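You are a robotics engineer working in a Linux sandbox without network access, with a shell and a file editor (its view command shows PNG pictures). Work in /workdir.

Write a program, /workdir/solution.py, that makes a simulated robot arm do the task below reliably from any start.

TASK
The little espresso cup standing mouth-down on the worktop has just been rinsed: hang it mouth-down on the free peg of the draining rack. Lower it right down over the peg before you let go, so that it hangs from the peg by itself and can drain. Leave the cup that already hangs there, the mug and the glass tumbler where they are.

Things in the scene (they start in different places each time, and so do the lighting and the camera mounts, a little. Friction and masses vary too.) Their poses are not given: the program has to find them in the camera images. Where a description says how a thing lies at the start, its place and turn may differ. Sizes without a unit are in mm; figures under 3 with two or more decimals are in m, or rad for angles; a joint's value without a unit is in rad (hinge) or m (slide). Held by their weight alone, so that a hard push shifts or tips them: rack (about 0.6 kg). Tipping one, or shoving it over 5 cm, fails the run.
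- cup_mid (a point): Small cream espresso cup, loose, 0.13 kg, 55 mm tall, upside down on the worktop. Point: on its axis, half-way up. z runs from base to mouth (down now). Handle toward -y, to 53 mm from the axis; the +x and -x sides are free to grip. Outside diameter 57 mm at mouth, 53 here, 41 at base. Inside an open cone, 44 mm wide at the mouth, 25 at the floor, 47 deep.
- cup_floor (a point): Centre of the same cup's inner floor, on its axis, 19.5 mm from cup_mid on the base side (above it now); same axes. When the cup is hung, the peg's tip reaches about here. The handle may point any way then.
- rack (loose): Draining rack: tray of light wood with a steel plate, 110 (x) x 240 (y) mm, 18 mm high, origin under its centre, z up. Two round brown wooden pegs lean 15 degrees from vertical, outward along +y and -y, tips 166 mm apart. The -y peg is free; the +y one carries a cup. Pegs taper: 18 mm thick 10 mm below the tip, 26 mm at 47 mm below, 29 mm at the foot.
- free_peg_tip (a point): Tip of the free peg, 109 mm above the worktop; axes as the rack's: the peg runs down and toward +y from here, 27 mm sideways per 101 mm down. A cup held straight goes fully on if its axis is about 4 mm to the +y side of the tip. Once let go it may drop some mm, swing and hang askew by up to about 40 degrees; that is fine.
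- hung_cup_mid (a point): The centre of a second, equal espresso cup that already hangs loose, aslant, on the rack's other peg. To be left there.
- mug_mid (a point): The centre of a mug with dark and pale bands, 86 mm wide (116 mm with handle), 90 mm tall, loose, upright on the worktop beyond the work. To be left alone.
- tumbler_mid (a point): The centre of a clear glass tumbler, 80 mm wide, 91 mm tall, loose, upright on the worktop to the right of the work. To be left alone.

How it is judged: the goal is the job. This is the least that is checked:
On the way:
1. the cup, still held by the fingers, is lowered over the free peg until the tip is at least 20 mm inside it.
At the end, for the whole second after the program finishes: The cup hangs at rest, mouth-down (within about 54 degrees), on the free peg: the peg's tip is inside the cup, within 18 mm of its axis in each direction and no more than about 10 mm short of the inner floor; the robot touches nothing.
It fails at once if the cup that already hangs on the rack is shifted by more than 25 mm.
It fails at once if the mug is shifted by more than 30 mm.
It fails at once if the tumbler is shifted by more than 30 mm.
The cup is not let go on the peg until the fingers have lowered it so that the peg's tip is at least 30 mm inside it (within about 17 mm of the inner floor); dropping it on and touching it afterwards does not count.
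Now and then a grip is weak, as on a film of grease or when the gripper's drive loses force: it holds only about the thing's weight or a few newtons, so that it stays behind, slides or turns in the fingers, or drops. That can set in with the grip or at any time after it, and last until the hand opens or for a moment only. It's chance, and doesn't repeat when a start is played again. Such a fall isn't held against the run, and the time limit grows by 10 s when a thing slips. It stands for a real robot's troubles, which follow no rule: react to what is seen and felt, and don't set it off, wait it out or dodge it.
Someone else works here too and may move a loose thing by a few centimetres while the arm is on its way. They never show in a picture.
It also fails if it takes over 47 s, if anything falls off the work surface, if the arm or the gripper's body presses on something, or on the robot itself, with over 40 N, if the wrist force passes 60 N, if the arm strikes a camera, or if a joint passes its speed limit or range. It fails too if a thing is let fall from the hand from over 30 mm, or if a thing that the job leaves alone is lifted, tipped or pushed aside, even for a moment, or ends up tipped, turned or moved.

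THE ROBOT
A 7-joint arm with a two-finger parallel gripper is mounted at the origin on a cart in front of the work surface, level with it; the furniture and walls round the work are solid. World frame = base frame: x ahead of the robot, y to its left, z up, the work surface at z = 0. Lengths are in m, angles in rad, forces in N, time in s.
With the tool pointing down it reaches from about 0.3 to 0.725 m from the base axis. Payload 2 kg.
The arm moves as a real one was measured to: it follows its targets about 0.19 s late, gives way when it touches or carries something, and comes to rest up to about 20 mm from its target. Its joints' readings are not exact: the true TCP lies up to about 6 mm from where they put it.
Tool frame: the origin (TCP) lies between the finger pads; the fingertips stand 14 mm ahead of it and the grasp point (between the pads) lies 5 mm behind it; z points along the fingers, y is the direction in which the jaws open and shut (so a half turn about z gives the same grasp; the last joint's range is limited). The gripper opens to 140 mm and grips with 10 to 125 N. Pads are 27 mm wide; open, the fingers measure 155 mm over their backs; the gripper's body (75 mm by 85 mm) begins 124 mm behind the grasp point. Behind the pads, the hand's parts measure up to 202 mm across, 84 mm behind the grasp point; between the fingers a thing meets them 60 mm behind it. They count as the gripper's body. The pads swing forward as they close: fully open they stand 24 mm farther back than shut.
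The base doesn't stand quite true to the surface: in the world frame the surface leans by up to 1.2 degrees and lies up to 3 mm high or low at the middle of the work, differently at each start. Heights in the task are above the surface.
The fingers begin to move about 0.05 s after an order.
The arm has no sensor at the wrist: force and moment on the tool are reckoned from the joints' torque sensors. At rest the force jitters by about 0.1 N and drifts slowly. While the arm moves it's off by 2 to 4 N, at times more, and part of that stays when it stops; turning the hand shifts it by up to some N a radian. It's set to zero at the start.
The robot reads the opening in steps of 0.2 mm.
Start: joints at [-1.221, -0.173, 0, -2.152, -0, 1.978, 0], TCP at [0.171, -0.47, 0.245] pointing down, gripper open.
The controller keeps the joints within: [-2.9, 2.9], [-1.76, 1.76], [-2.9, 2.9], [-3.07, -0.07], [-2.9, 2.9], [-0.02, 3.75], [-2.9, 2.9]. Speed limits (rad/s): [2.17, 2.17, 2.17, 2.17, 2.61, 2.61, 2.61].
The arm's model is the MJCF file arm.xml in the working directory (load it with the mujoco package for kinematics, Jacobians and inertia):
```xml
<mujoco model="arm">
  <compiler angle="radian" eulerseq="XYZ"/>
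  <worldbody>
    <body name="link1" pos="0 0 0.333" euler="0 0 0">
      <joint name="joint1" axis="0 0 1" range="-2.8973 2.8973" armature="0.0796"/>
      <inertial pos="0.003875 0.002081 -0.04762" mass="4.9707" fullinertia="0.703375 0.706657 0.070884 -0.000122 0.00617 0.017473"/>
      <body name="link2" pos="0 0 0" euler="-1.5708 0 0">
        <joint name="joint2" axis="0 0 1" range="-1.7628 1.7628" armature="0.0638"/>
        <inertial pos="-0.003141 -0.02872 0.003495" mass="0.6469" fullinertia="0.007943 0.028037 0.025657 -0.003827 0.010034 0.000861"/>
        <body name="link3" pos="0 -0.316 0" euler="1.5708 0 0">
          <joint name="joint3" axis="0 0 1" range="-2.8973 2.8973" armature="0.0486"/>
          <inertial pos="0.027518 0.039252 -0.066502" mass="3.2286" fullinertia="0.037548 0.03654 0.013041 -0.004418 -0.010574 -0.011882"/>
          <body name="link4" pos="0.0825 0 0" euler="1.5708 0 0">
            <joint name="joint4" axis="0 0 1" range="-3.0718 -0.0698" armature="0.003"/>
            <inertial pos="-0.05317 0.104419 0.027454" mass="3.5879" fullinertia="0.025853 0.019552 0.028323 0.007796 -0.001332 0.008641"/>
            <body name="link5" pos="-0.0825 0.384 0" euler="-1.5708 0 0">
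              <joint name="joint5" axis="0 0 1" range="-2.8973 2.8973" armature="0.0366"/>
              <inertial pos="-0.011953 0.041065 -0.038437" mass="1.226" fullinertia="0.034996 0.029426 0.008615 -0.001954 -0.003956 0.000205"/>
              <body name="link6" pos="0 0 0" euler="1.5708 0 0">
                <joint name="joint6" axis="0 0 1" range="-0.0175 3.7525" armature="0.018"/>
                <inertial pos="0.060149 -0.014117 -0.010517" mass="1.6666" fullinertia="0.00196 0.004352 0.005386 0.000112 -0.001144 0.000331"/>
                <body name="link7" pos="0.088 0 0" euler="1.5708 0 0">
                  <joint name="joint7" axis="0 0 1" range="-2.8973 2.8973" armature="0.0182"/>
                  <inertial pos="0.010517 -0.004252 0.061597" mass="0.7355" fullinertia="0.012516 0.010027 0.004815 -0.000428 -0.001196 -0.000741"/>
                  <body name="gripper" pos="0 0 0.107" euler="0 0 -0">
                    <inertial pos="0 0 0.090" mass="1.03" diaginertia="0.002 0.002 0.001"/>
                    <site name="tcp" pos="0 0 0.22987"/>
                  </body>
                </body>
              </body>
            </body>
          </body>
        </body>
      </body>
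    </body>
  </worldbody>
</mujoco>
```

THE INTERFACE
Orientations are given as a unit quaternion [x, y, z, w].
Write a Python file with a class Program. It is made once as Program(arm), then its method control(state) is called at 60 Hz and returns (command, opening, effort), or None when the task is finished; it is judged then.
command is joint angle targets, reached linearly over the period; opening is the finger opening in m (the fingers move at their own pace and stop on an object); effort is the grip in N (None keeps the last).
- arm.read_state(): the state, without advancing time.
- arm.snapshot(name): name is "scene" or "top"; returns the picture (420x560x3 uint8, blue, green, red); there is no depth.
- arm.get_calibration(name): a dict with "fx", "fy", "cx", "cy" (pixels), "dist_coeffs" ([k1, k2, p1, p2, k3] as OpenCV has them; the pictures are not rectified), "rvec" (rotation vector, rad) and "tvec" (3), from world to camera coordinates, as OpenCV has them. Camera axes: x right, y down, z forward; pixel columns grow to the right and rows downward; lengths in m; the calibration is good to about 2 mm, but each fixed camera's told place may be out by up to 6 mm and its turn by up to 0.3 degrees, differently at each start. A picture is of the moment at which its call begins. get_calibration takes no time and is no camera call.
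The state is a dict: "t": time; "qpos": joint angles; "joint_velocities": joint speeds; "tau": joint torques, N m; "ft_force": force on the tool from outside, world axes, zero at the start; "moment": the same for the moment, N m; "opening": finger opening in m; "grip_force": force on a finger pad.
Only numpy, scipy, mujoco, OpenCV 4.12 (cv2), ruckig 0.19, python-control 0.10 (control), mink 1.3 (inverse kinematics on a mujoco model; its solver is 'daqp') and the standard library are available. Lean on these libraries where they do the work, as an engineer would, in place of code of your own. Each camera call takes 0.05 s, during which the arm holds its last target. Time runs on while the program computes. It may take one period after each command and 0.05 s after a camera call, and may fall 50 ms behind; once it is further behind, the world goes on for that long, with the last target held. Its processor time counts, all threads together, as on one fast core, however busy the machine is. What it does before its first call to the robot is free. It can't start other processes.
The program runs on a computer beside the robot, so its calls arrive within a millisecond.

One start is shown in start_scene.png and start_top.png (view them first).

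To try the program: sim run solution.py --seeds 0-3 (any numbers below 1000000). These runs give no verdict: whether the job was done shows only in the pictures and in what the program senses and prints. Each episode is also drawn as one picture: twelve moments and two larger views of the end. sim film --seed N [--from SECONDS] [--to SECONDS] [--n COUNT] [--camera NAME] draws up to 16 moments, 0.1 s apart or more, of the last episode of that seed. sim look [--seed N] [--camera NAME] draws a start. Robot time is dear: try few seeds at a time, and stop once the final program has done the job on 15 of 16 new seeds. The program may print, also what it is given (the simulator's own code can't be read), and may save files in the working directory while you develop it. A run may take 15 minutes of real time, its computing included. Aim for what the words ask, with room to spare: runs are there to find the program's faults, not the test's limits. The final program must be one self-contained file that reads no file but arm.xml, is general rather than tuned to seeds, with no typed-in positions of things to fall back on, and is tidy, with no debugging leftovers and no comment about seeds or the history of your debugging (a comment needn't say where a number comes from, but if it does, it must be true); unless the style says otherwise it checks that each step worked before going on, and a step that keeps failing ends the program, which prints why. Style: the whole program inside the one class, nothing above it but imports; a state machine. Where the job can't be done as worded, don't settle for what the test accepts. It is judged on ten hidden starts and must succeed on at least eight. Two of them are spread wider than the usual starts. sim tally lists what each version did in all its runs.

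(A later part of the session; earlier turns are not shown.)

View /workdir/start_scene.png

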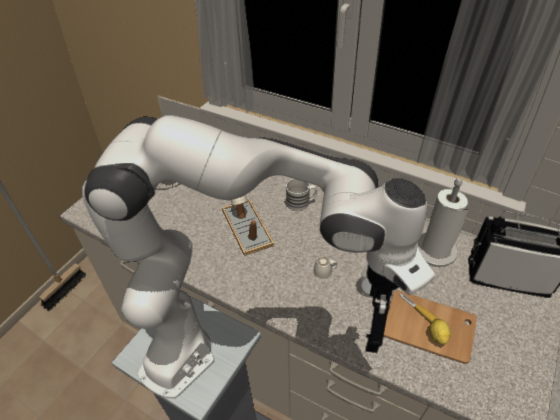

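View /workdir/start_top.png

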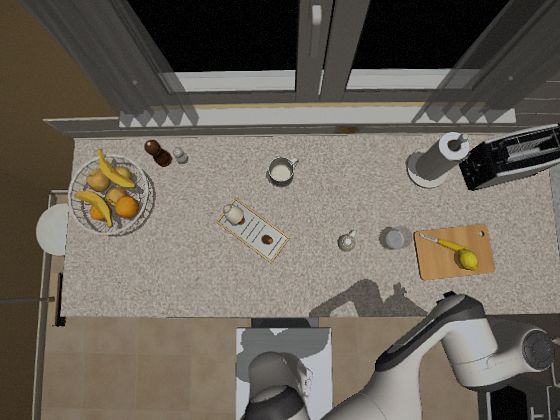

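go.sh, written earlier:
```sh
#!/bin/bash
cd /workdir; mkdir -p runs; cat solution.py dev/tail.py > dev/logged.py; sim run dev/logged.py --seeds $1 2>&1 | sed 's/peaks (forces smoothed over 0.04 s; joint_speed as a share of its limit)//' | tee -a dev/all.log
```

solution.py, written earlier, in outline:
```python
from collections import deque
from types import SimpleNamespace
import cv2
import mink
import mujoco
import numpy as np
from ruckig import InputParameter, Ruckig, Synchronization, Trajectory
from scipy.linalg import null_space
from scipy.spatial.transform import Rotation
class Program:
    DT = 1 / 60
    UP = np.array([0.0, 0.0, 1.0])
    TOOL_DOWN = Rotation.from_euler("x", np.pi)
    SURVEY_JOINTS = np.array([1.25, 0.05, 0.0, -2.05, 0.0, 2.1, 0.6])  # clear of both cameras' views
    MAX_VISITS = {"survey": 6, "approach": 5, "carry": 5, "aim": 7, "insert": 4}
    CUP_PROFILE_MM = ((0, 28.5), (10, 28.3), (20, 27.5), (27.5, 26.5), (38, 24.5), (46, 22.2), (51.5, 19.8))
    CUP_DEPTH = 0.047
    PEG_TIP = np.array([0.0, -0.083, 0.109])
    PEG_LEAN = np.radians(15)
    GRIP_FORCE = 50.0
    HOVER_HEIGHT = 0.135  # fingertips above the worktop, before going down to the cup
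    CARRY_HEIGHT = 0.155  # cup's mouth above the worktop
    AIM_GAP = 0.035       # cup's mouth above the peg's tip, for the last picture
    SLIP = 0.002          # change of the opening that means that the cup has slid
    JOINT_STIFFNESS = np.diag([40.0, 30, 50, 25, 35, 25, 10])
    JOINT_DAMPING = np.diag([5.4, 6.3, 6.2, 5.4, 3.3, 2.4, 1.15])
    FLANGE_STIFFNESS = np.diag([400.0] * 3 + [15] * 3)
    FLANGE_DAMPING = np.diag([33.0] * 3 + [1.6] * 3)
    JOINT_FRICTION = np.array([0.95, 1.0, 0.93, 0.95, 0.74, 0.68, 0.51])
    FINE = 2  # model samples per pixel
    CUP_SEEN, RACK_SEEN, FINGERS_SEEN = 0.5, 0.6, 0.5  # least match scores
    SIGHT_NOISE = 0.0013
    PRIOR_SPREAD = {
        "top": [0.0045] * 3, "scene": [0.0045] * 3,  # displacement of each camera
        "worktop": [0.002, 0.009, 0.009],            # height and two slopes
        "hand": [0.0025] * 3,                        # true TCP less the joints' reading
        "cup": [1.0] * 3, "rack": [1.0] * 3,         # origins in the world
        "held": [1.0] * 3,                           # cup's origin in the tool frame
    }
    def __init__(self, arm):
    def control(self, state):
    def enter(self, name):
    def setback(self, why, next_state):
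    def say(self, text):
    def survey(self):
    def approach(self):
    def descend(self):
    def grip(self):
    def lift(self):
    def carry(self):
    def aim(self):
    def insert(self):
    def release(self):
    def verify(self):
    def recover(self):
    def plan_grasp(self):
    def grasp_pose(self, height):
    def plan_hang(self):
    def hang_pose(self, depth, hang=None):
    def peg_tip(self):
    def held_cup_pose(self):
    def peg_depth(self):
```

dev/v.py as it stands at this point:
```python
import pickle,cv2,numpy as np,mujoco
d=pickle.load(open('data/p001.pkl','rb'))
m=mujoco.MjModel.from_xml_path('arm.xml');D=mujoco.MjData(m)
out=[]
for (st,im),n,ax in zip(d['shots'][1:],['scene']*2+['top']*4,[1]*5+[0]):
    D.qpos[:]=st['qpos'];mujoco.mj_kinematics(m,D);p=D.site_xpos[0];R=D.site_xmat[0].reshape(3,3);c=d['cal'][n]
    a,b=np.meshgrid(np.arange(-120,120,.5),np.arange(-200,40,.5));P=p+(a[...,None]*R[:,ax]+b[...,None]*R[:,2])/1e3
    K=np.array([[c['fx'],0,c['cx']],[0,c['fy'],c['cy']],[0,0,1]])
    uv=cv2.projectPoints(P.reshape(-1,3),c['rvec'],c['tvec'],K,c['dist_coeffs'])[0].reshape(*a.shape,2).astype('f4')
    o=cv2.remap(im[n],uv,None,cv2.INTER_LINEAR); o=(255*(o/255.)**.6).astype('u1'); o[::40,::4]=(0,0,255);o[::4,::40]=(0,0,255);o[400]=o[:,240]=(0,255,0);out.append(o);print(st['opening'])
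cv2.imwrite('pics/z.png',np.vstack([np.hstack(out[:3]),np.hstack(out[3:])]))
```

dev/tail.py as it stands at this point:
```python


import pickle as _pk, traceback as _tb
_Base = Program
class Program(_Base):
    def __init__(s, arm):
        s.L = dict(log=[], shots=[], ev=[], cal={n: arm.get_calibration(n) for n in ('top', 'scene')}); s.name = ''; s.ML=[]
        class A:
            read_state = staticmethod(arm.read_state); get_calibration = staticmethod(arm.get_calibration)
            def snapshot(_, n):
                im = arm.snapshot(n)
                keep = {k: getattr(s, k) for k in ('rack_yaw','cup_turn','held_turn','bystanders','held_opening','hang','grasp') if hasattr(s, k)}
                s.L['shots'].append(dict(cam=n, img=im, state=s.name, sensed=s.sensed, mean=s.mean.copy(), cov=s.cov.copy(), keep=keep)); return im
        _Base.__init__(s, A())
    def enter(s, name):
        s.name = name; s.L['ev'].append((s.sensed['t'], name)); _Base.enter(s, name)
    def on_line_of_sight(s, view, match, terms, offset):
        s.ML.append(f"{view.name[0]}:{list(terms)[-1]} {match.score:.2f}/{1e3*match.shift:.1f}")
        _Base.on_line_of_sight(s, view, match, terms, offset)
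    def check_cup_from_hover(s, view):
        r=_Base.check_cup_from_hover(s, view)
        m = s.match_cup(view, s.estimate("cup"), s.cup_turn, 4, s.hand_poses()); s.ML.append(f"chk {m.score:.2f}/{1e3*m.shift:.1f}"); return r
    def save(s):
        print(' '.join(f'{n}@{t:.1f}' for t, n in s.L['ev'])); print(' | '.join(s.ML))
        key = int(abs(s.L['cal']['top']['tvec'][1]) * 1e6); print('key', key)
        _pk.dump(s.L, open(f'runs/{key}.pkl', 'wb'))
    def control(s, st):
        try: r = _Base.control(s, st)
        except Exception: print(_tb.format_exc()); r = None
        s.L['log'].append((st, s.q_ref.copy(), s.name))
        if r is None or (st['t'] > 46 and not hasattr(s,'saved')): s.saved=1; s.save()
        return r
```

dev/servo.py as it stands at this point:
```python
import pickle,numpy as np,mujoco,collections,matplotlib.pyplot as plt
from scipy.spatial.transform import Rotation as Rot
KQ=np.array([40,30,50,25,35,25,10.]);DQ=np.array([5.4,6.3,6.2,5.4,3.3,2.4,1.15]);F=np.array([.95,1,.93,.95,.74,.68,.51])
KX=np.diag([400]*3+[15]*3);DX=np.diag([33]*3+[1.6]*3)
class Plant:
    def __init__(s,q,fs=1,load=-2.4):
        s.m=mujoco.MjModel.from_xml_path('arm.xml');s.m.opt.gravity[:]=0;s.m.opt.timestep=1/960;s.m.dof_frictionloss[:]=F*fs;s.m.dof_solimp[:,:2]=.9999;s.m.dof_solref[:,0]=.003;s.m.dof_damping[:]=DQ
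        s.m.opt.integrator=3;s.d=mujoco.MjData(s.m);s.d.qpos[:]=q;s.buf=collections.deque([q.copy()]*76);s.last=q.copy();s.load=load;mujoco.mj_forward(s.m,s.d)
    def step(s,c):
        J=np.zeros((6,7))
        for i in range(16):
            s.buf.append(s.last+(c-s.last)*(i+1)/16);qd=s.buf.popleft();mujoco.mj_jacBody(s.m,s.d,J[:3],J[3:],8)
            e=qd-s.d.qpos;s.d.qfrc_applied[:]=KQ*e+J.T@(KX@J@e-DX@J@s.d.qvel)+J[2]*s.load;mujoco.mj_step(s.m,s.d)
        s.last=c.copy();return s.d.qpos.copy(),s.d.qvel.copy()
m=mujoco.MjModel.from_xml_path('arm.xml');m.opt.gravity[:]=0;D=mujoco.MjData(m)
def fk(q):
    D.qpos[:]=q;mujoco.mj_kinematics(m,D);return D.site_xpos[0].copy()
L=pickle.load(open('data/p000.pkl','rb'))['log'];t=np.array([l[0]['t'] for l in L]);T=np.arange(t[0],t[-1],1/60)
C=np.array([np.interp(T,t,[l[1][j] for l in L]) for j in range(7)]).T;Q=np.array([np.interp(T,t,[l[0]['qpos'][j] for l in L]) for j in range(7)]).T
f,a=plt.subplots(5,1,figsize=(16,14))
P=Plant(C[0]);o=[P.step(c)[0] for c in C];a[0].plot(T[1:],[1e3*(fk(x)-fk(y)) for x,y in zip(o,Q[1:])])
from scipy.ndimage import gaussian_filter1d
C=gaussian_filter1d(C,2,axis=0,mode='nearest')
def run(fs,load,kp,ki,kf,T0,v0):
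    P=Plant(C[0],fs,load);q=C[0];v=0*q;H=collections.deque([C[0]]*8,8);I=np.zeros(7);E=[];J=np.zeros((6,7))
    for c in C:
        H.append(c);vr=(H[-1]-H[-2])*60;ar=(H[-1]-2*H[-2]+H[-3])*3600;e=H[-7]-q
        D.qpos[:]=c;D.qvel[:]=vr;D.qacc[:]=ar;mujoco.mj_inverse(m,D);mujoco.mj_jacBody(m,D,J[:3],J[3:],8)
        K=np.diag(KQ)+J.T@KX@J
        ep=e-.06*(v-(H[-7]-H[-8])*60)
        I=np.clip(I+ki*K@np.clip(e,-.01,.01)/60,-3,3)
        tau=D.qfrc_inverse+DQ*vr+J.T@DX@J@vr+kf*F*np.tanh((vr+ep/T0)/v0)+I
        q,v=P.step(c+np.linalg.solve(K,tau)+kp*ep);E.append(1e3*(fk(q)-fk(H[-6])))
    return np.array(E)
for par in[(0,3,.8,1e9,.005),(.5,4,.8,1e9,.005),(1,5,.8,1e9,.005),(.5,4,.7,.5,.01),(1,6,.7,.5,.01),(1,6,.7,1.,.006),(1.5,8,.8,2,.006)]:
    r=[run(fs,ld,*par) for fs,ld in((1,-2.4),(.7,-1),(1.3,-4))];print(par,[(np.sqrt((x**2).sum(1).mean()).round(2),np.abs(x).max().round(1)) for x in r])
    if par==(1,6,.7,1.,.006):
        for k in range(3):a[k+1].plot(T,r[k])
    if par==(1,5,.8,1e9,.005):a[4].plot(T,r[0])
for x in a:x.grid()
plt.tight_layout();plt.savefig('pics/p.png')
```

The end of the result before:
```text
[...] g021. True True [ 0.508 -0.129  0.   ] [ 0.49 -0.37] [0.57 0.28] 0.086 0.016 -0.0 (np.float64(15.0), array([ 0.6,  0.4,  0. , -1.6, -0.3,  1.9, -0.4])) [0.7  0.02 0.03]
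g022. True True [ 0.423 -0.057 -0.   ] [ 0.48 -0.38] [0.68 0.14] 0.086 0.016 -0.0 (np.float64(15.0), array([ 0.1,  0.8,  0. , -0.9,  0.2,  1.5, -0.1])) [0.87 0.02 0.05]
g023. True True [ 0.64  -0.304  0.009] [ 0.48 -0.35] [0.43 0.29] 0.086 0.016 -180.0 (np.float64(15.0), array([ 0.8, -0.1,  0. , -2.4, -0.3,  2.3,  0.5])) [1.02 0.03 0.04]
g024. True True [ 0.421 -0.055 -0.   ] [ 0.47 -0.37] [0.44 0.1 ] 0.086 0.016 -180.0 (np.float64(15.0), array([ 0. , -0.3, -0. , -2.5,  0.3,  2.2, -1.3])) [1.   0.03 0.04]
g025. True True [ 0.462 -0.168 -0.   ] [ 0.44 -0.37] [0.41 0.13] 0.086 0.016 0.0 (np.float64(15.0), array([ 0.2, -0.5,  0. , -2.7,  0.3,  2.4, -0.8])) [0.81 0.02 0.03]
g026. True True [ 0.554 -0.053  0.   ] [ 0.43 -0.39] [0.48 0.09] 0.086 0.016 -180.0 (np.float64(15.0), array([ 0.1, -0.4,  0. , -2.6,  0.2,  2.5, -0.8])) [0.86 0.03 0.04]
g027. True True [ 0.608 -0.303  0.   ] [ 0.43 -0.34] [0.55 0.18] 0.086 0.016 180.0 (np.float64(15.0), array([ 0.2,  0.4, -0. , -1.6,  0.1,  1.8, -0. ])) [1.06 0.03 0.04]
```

```bash
cd /workdir; cat > dev/wall.py <<'E'
import sys;sys.path.insert(0,'.');sys.path.insert(0,'dev')
from solution import *
import glob,pickle
class A:
    def __init__(s,d):s.d=d
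    def read_state(s):return s.d['state']
    def get_calibration(s,n):return s.d['cal'][n]
    def snapshot(s,n):return s.d['img'][n][0]
p=Program(A(pickle.load(open(sorted(glob.glob('data/L*'))[3],'rb'))));t,s=p.look('top'),p.look('scene')
rows=[]
for x in(.76,.79,.82,.85,.88):
    z,y=np.meshgrid(np.arange(.6,-.03,-.002),np.arange(.6,-.6,-.002),indexing='ij');P=np.stack([x+0*y,y,z],-1)
    a,b=[p.sample(v.grey,p.project(v,P)) for v in(t,s)]
    im=np.clip(np.hstack([np.dstack([a]*3),np.dstack([b]*3),np.dstack([a,a,b])])*1.5,0,255).astype('u1');im[::50,::3]=(0,255,0);cv2.putText(im,str(x),(5,30),0,1,(0,255,255));rows.append(im)
cv2.imwrite('pics/z.png',np.vstack(rows))
E
python dev/wall.py; dev/go.sh 3-5
```

View /workdir/pics/z.png

```text
seed 3: ran (25.32 s, 0.42 s of it while the program computed)
  : {'wrist_N': 4.88, 'joint_speed': 0.69}; upsets: ['cup was moved 25 mm at 3.8 s']
  printed:
    [  4.7 s] the cup is not where it was -> survey
    [ 21.1 s] depth 51.4 real 47.8 push [-0.7 -1.   3. ] aside [ 0.4 -0.5 -0.2]
    [ 24.0 s] done: the cup hangs on the peg
    survey@0.0 approach@2.4 survey@4.7 approach@6.5 descend@8.7 grip@11.2 lift@12.1 carry@13.5 aim@16.6 insert@16.8 release@21.3 verify@23.5 done@24.0
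    t:rack 0.95/0.5 | s:rack 0.93/4.5 | t:cup 0.96/0.6 | s:cup 1.10/3.6 | s:hand 0.83/3.4 | chk 0.50/18.4 | t:rack 0.95/0.5 | s:rack 0.93/0.2 | t:cup 0.88/0.5 | s:cup 1.06/1.4 | s:hand 0.87/1.0 | chk 0.54/1.7 | s:hand 0.85/3.7 | s:held 0.77/1.8 | s:rack 0.93/0.0
    key 534524
seed 4: ran (20.82 s, 0.21 s of it while the program computed)
  : {'wrist_N': 5.52, 'joint_speed': 0.69}
  printed:
    [ 16.6 s] depth 53.2 real 49.2 push [-2.2 -0.   3.1] aside [-0.4 -0.2  0. ]
    [ 19.5 s] done: the cup hangs on the peg
    survey@0.0 approach@2.4 descend@4.6 grip@7.1 lift@8.0 carry@9.4 aim@11.9 insert@12.1 release@16.8 verify@19.0 done@19.5
    t:rack 0.94/0.2 | s:rack 0.93/3.7 | t:cup 0.78/0.5 | s:cup 0.91/4.4 | s:hand 0.87/8.5 | chk 1.01/2.1 | s:hand 0.79/10.0 | s:held 0.86/4.7 | s:rack 0.94/0.2
    key 559785
seed 5: ran (19.88 s, 0.17 s of it while the program computed)
  : {'wrist_N': 6.98, 'joint_speed': 0.69}
  printed:
    [ 15.7 s] depth 47.6 real 44.5 push [-2.  -0.   2.7] aside [0. 0. 0.]
    [ 18.5 s] done: the cup hangs on the peg
    survey@0.0 approach@2.4 descend@4.3 grip@6.8 lift@7.7 carry@9.1 aim@11.4 insert@11.6 release@15.8 verify@18.0 done@18.5
    t:rack 0.94/0.2 | s:rack 0.93/1.5 | t:cup 0.84/0.7 | s:cup 0.88/1.0 | s:hand 0.83/4.9 | chk 0.70/2.1 | s:hand 0.84/0.7 | s:held 0.91/3.2 | s:rack 0.94/0.2
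    key 545412
seed 3 drawn, picture: /workdir/pics/film_45_3.png
seed 4 drawn, picture: /workdir/pics/film_45_4.png
seed 5 drawn, picture: /workdir/pics/film_45_5.png
3 run
```

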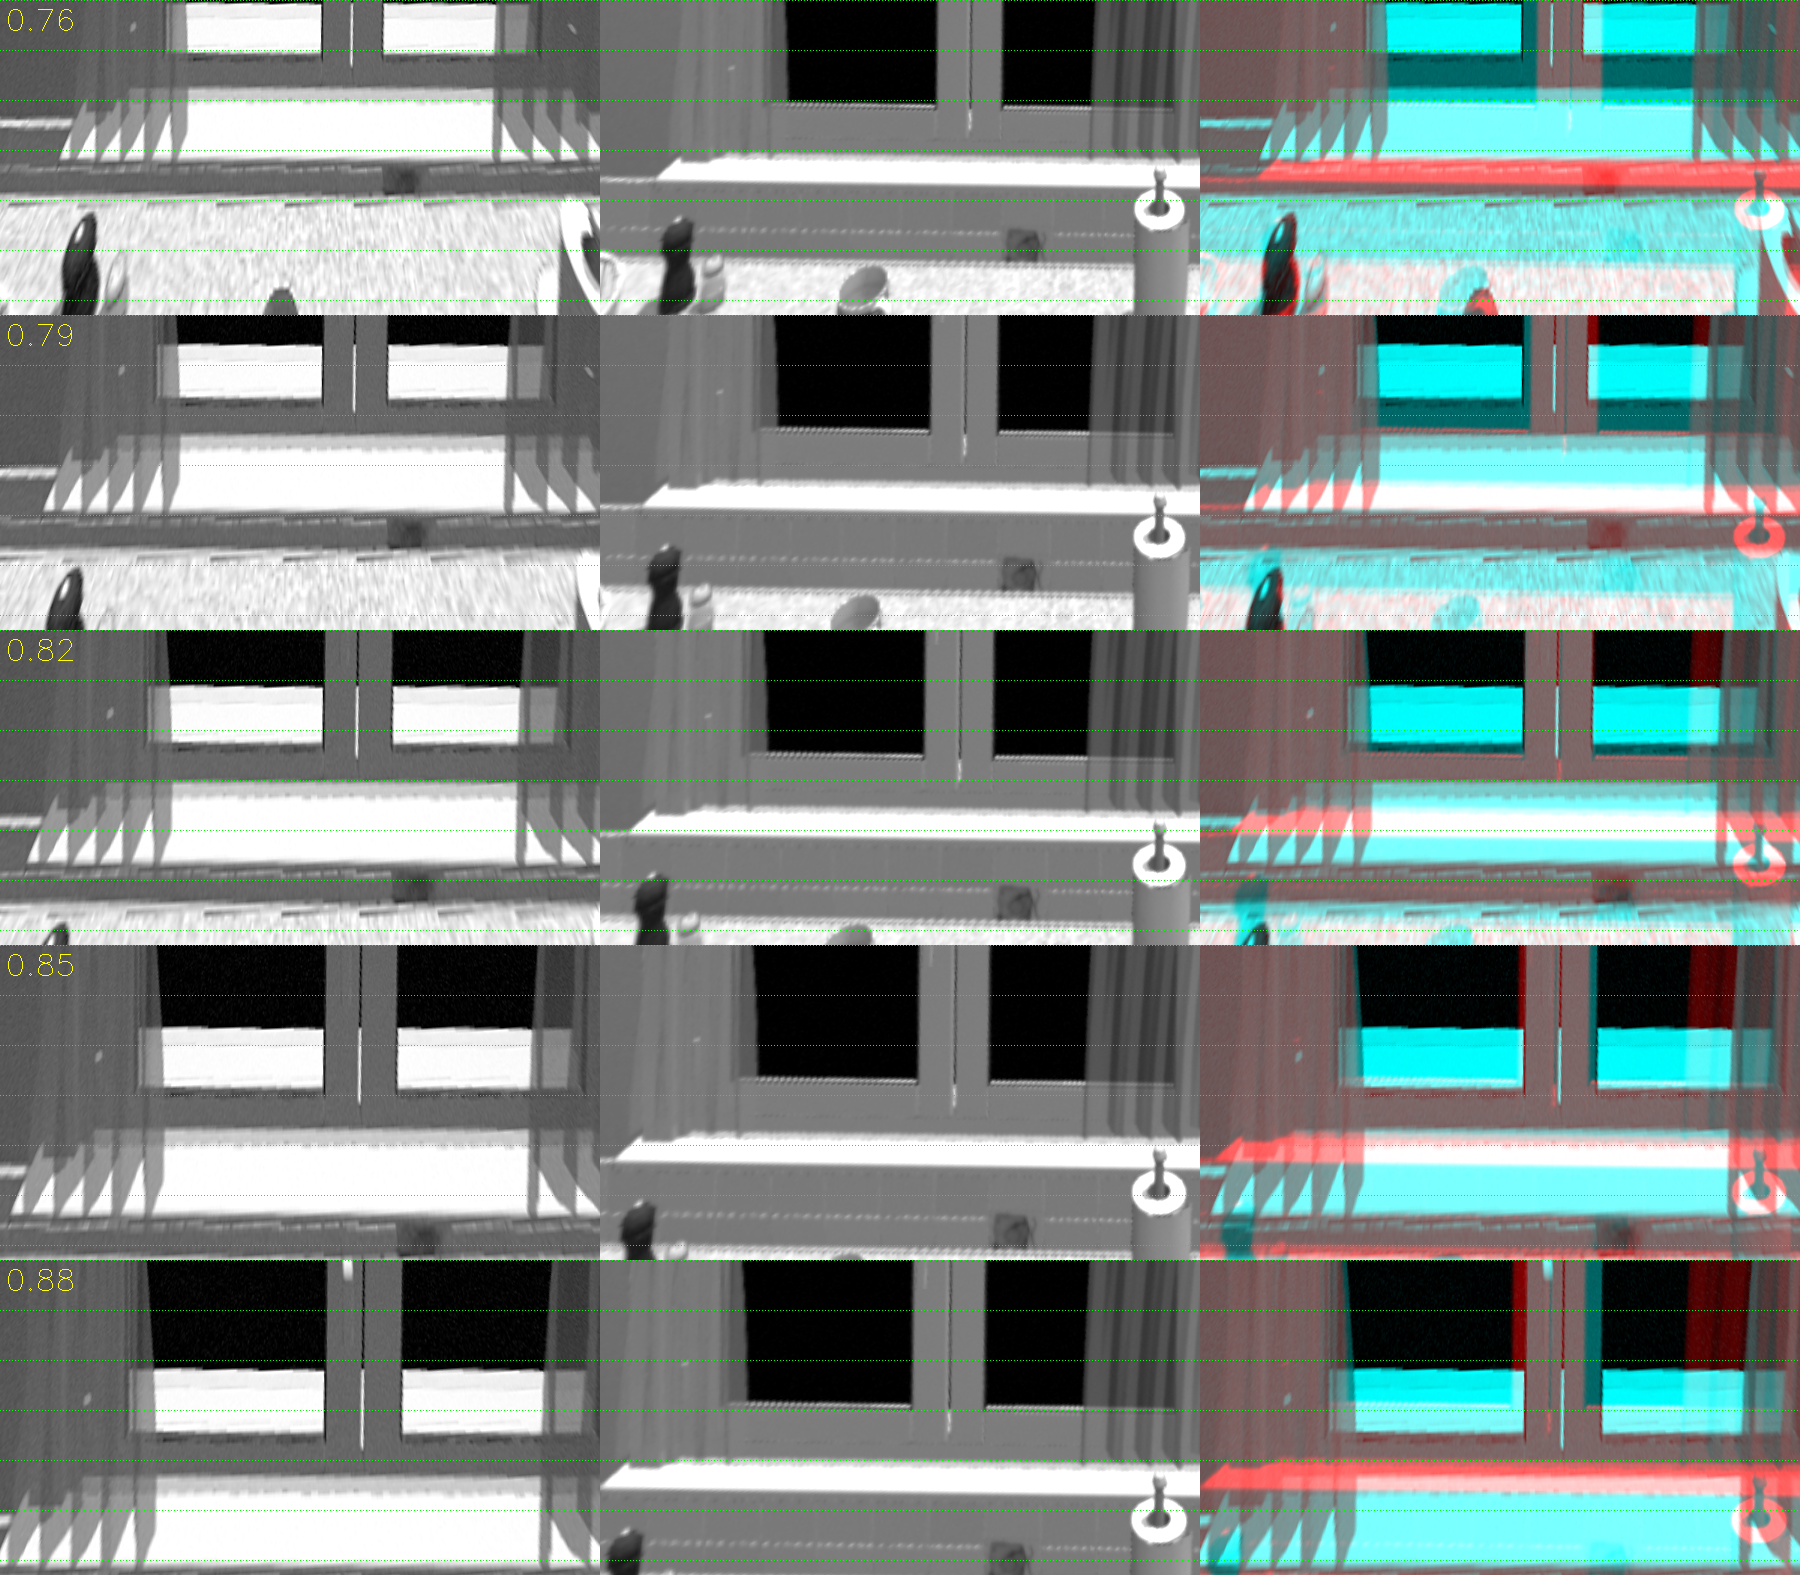

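View /workdir/pics/film_45_4.png

```bash
cd /workdir; cat > dev/show.py <<'E'
import sys;sys.path.insert(0,'.')
from solution import *
import glob,pickle,matplotlib.pyplot as plt
class A:
    def __init__(s,L):s.L=L;s.k=0
    def read_state(s):return s.L['log'][0][0]
    def get_calibration(s,n):return s.L['cal'][n]
    def snapshot(s,n):return s.L['shots'][s.k]['img']
def load(key):
    L=pickle.load(open(f'runs/{key}.pkl','rb'));return Program(A(L)),L
def at(p,k):
    s=p.arm.L['shots'][k];p.arm.k=k;p.mean=s['mean'].copy();p.cov=s['cov'].copy();p.sensed=s['sensed'];p.__dict__.update(s['keep']);return s,p.look(s['cam'])
def crop(p,v,s,c,half=40,z=4,ov=True):
    g=p.pixel_grid(v,c,half);im=cv2.resize(p.sample(s['img'],g,cv2.INTER_CUBIC),None,fx=z/2,fy=z/2);im=np.clip(im*1.3,0,255).astype('u1')
    if ov:
        part,_=p.cast(v,c,half)
        for names,col in((('china','foot'),(0,0,255)),(('foot',),(0,0,255)),(('finger',),(0,255,0)),(('peg',),(255,255,0))):
            m=cv2.resize(np.isin(part,names).astype('f4'),im.shape[:2])>.5;e=m&~(cv2.erode(m.astype('u1'),np.ones((2,2)))>0);im[e]=col
    cv2.putText(im,f"{s['state']} {s['sensed']['t']:.1f}",(3,14),0,.5,(0,255,255));return im
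if __name__=='__main__':
  keys=sys.argv[1:];rows=[];f,ax=plt.subplots(3,len(keys),figsize=(7*len(keys),11),squeeze=False)
  for n,key in enumerate(keys):
    p,L=load(key);row=[]
    for k,s in enumerate(L['shots']):
        if s['state']=='survey':continue
        s,v=at(p,k);pos=p.tool_pose(p.sensed['qpos'])[0]
        if s['cam']=='scene':p.sight_fingers(v)
        cup=p.held_cup_pose() if p.held_opening else (p.estimate('cup'),p.cup_turn)
        p.stage(cup=cup,**p.hand_poses(),rack=p.neighbour_poses()['rack'])
        row.append(crop(p,v,s,p.peg_tip() if s['state']=='verify' else pos-[0,0,.05],34,5,s['state']!='verify'))
    rows.append(np.hstack((row+[row[0]*0]*5)[:5] if len(row)<5 else row[-5:]))
    t=np.array([l[0]['t'] for l in L['log']]);P=np.array([p.tool_pose(l[0]['qpos'])[0] for l in L['log']]);R=np.array([p.tool_pose(l[1])[0] for l in L['log']])
    ax[0,n].plot(t[6:],1e3*(P[6:]-R[:-6]));ax[0,n].set_ylim(-8,8);ax[1,n].plot(t,[l[0]['ft_force'] for l in L['log']])
    ax[2,n].plot(t,[1e3*l[0]['opening'] for l in L['log']]);ax[2,n].plot(t,[l[0]['grip_force'] for l in L['log']]);ax[2,n].plot(t,P[:,2]*300);ax[2,n].set_ylim(0,105)
    for a in ax[:,n]:
        a.grid()
        for tt,nm in L['ev']:a.axvline(tt,c='k',lw=.4)
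    for tt,nm in L['ev']:ax[2,n].text(tt,2,nm,rotation=90)
  cv2.imwrite('pics/z.png',np.vstack(rows));plt.tight_layout();plt.savefig('pics/p.png',dpi=85)
E
python dev/show.py 534524 559785 545412
cat > dev/v.py <<'E'
import pickle,cv2,numpy as np,mujoco
m=mujoco.MjModel.from_xml_path('arm.xml');D=mujoco.MjData(m)
out=[]
for f,k,n,ax,off in(('p000',3,'top',(0,1),-.19),('p000',1,'top',(0,1),-.19),('p001',3,'top',(1,2),.07),('p001',6,'top',(0,2),0)):
    d=pickle.load(open(f'data/{f}.pkl','rb'));st,im=d['shots'][k]
    D.qpos[:]=st['qpos'];mujoco.mj_kinematics(m,D);p=D.site_xpos[0];R=D.site_xmat[0].reshape(3,3);c=d['cal'][n]
    a,b=np.meshgrid(np.arange(-200,200,1),np.arange(-200,200,1)-(200 if ax[1]==2 else 0));P=p+(a[...,None]*R[:,ax[0]]+b[...,None]*R[:,ax[1]])/1e3+off*R[:,3-sum(ax)]
    K=np.array([[c['fx'],0,c['cx']],[0,c['fy'],c['cy']],[0,0,1]])
    uv=cv2.projectPoints(P.reshape(-1,3),c['rvec'],c['tvec'],K,c['dist_coeffs'])[0].reshape(*a.shape,2).astype('f4')
    o=cv2.remap(im[n],uv,None,cv2.INTER_LINEAR); o[::50,::4]=(0,0,255);o[::4,::50]=(0,0,255);o[200]=o[:,200]=(0,255,0);out.append(o)
cv2.imwrite('pics/w.png',np.hstack(out))
E
python dev/v.py
```

View /workdir/pics/z.png

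View /workdir/pics/p.png

View /workdir/pics/w.png

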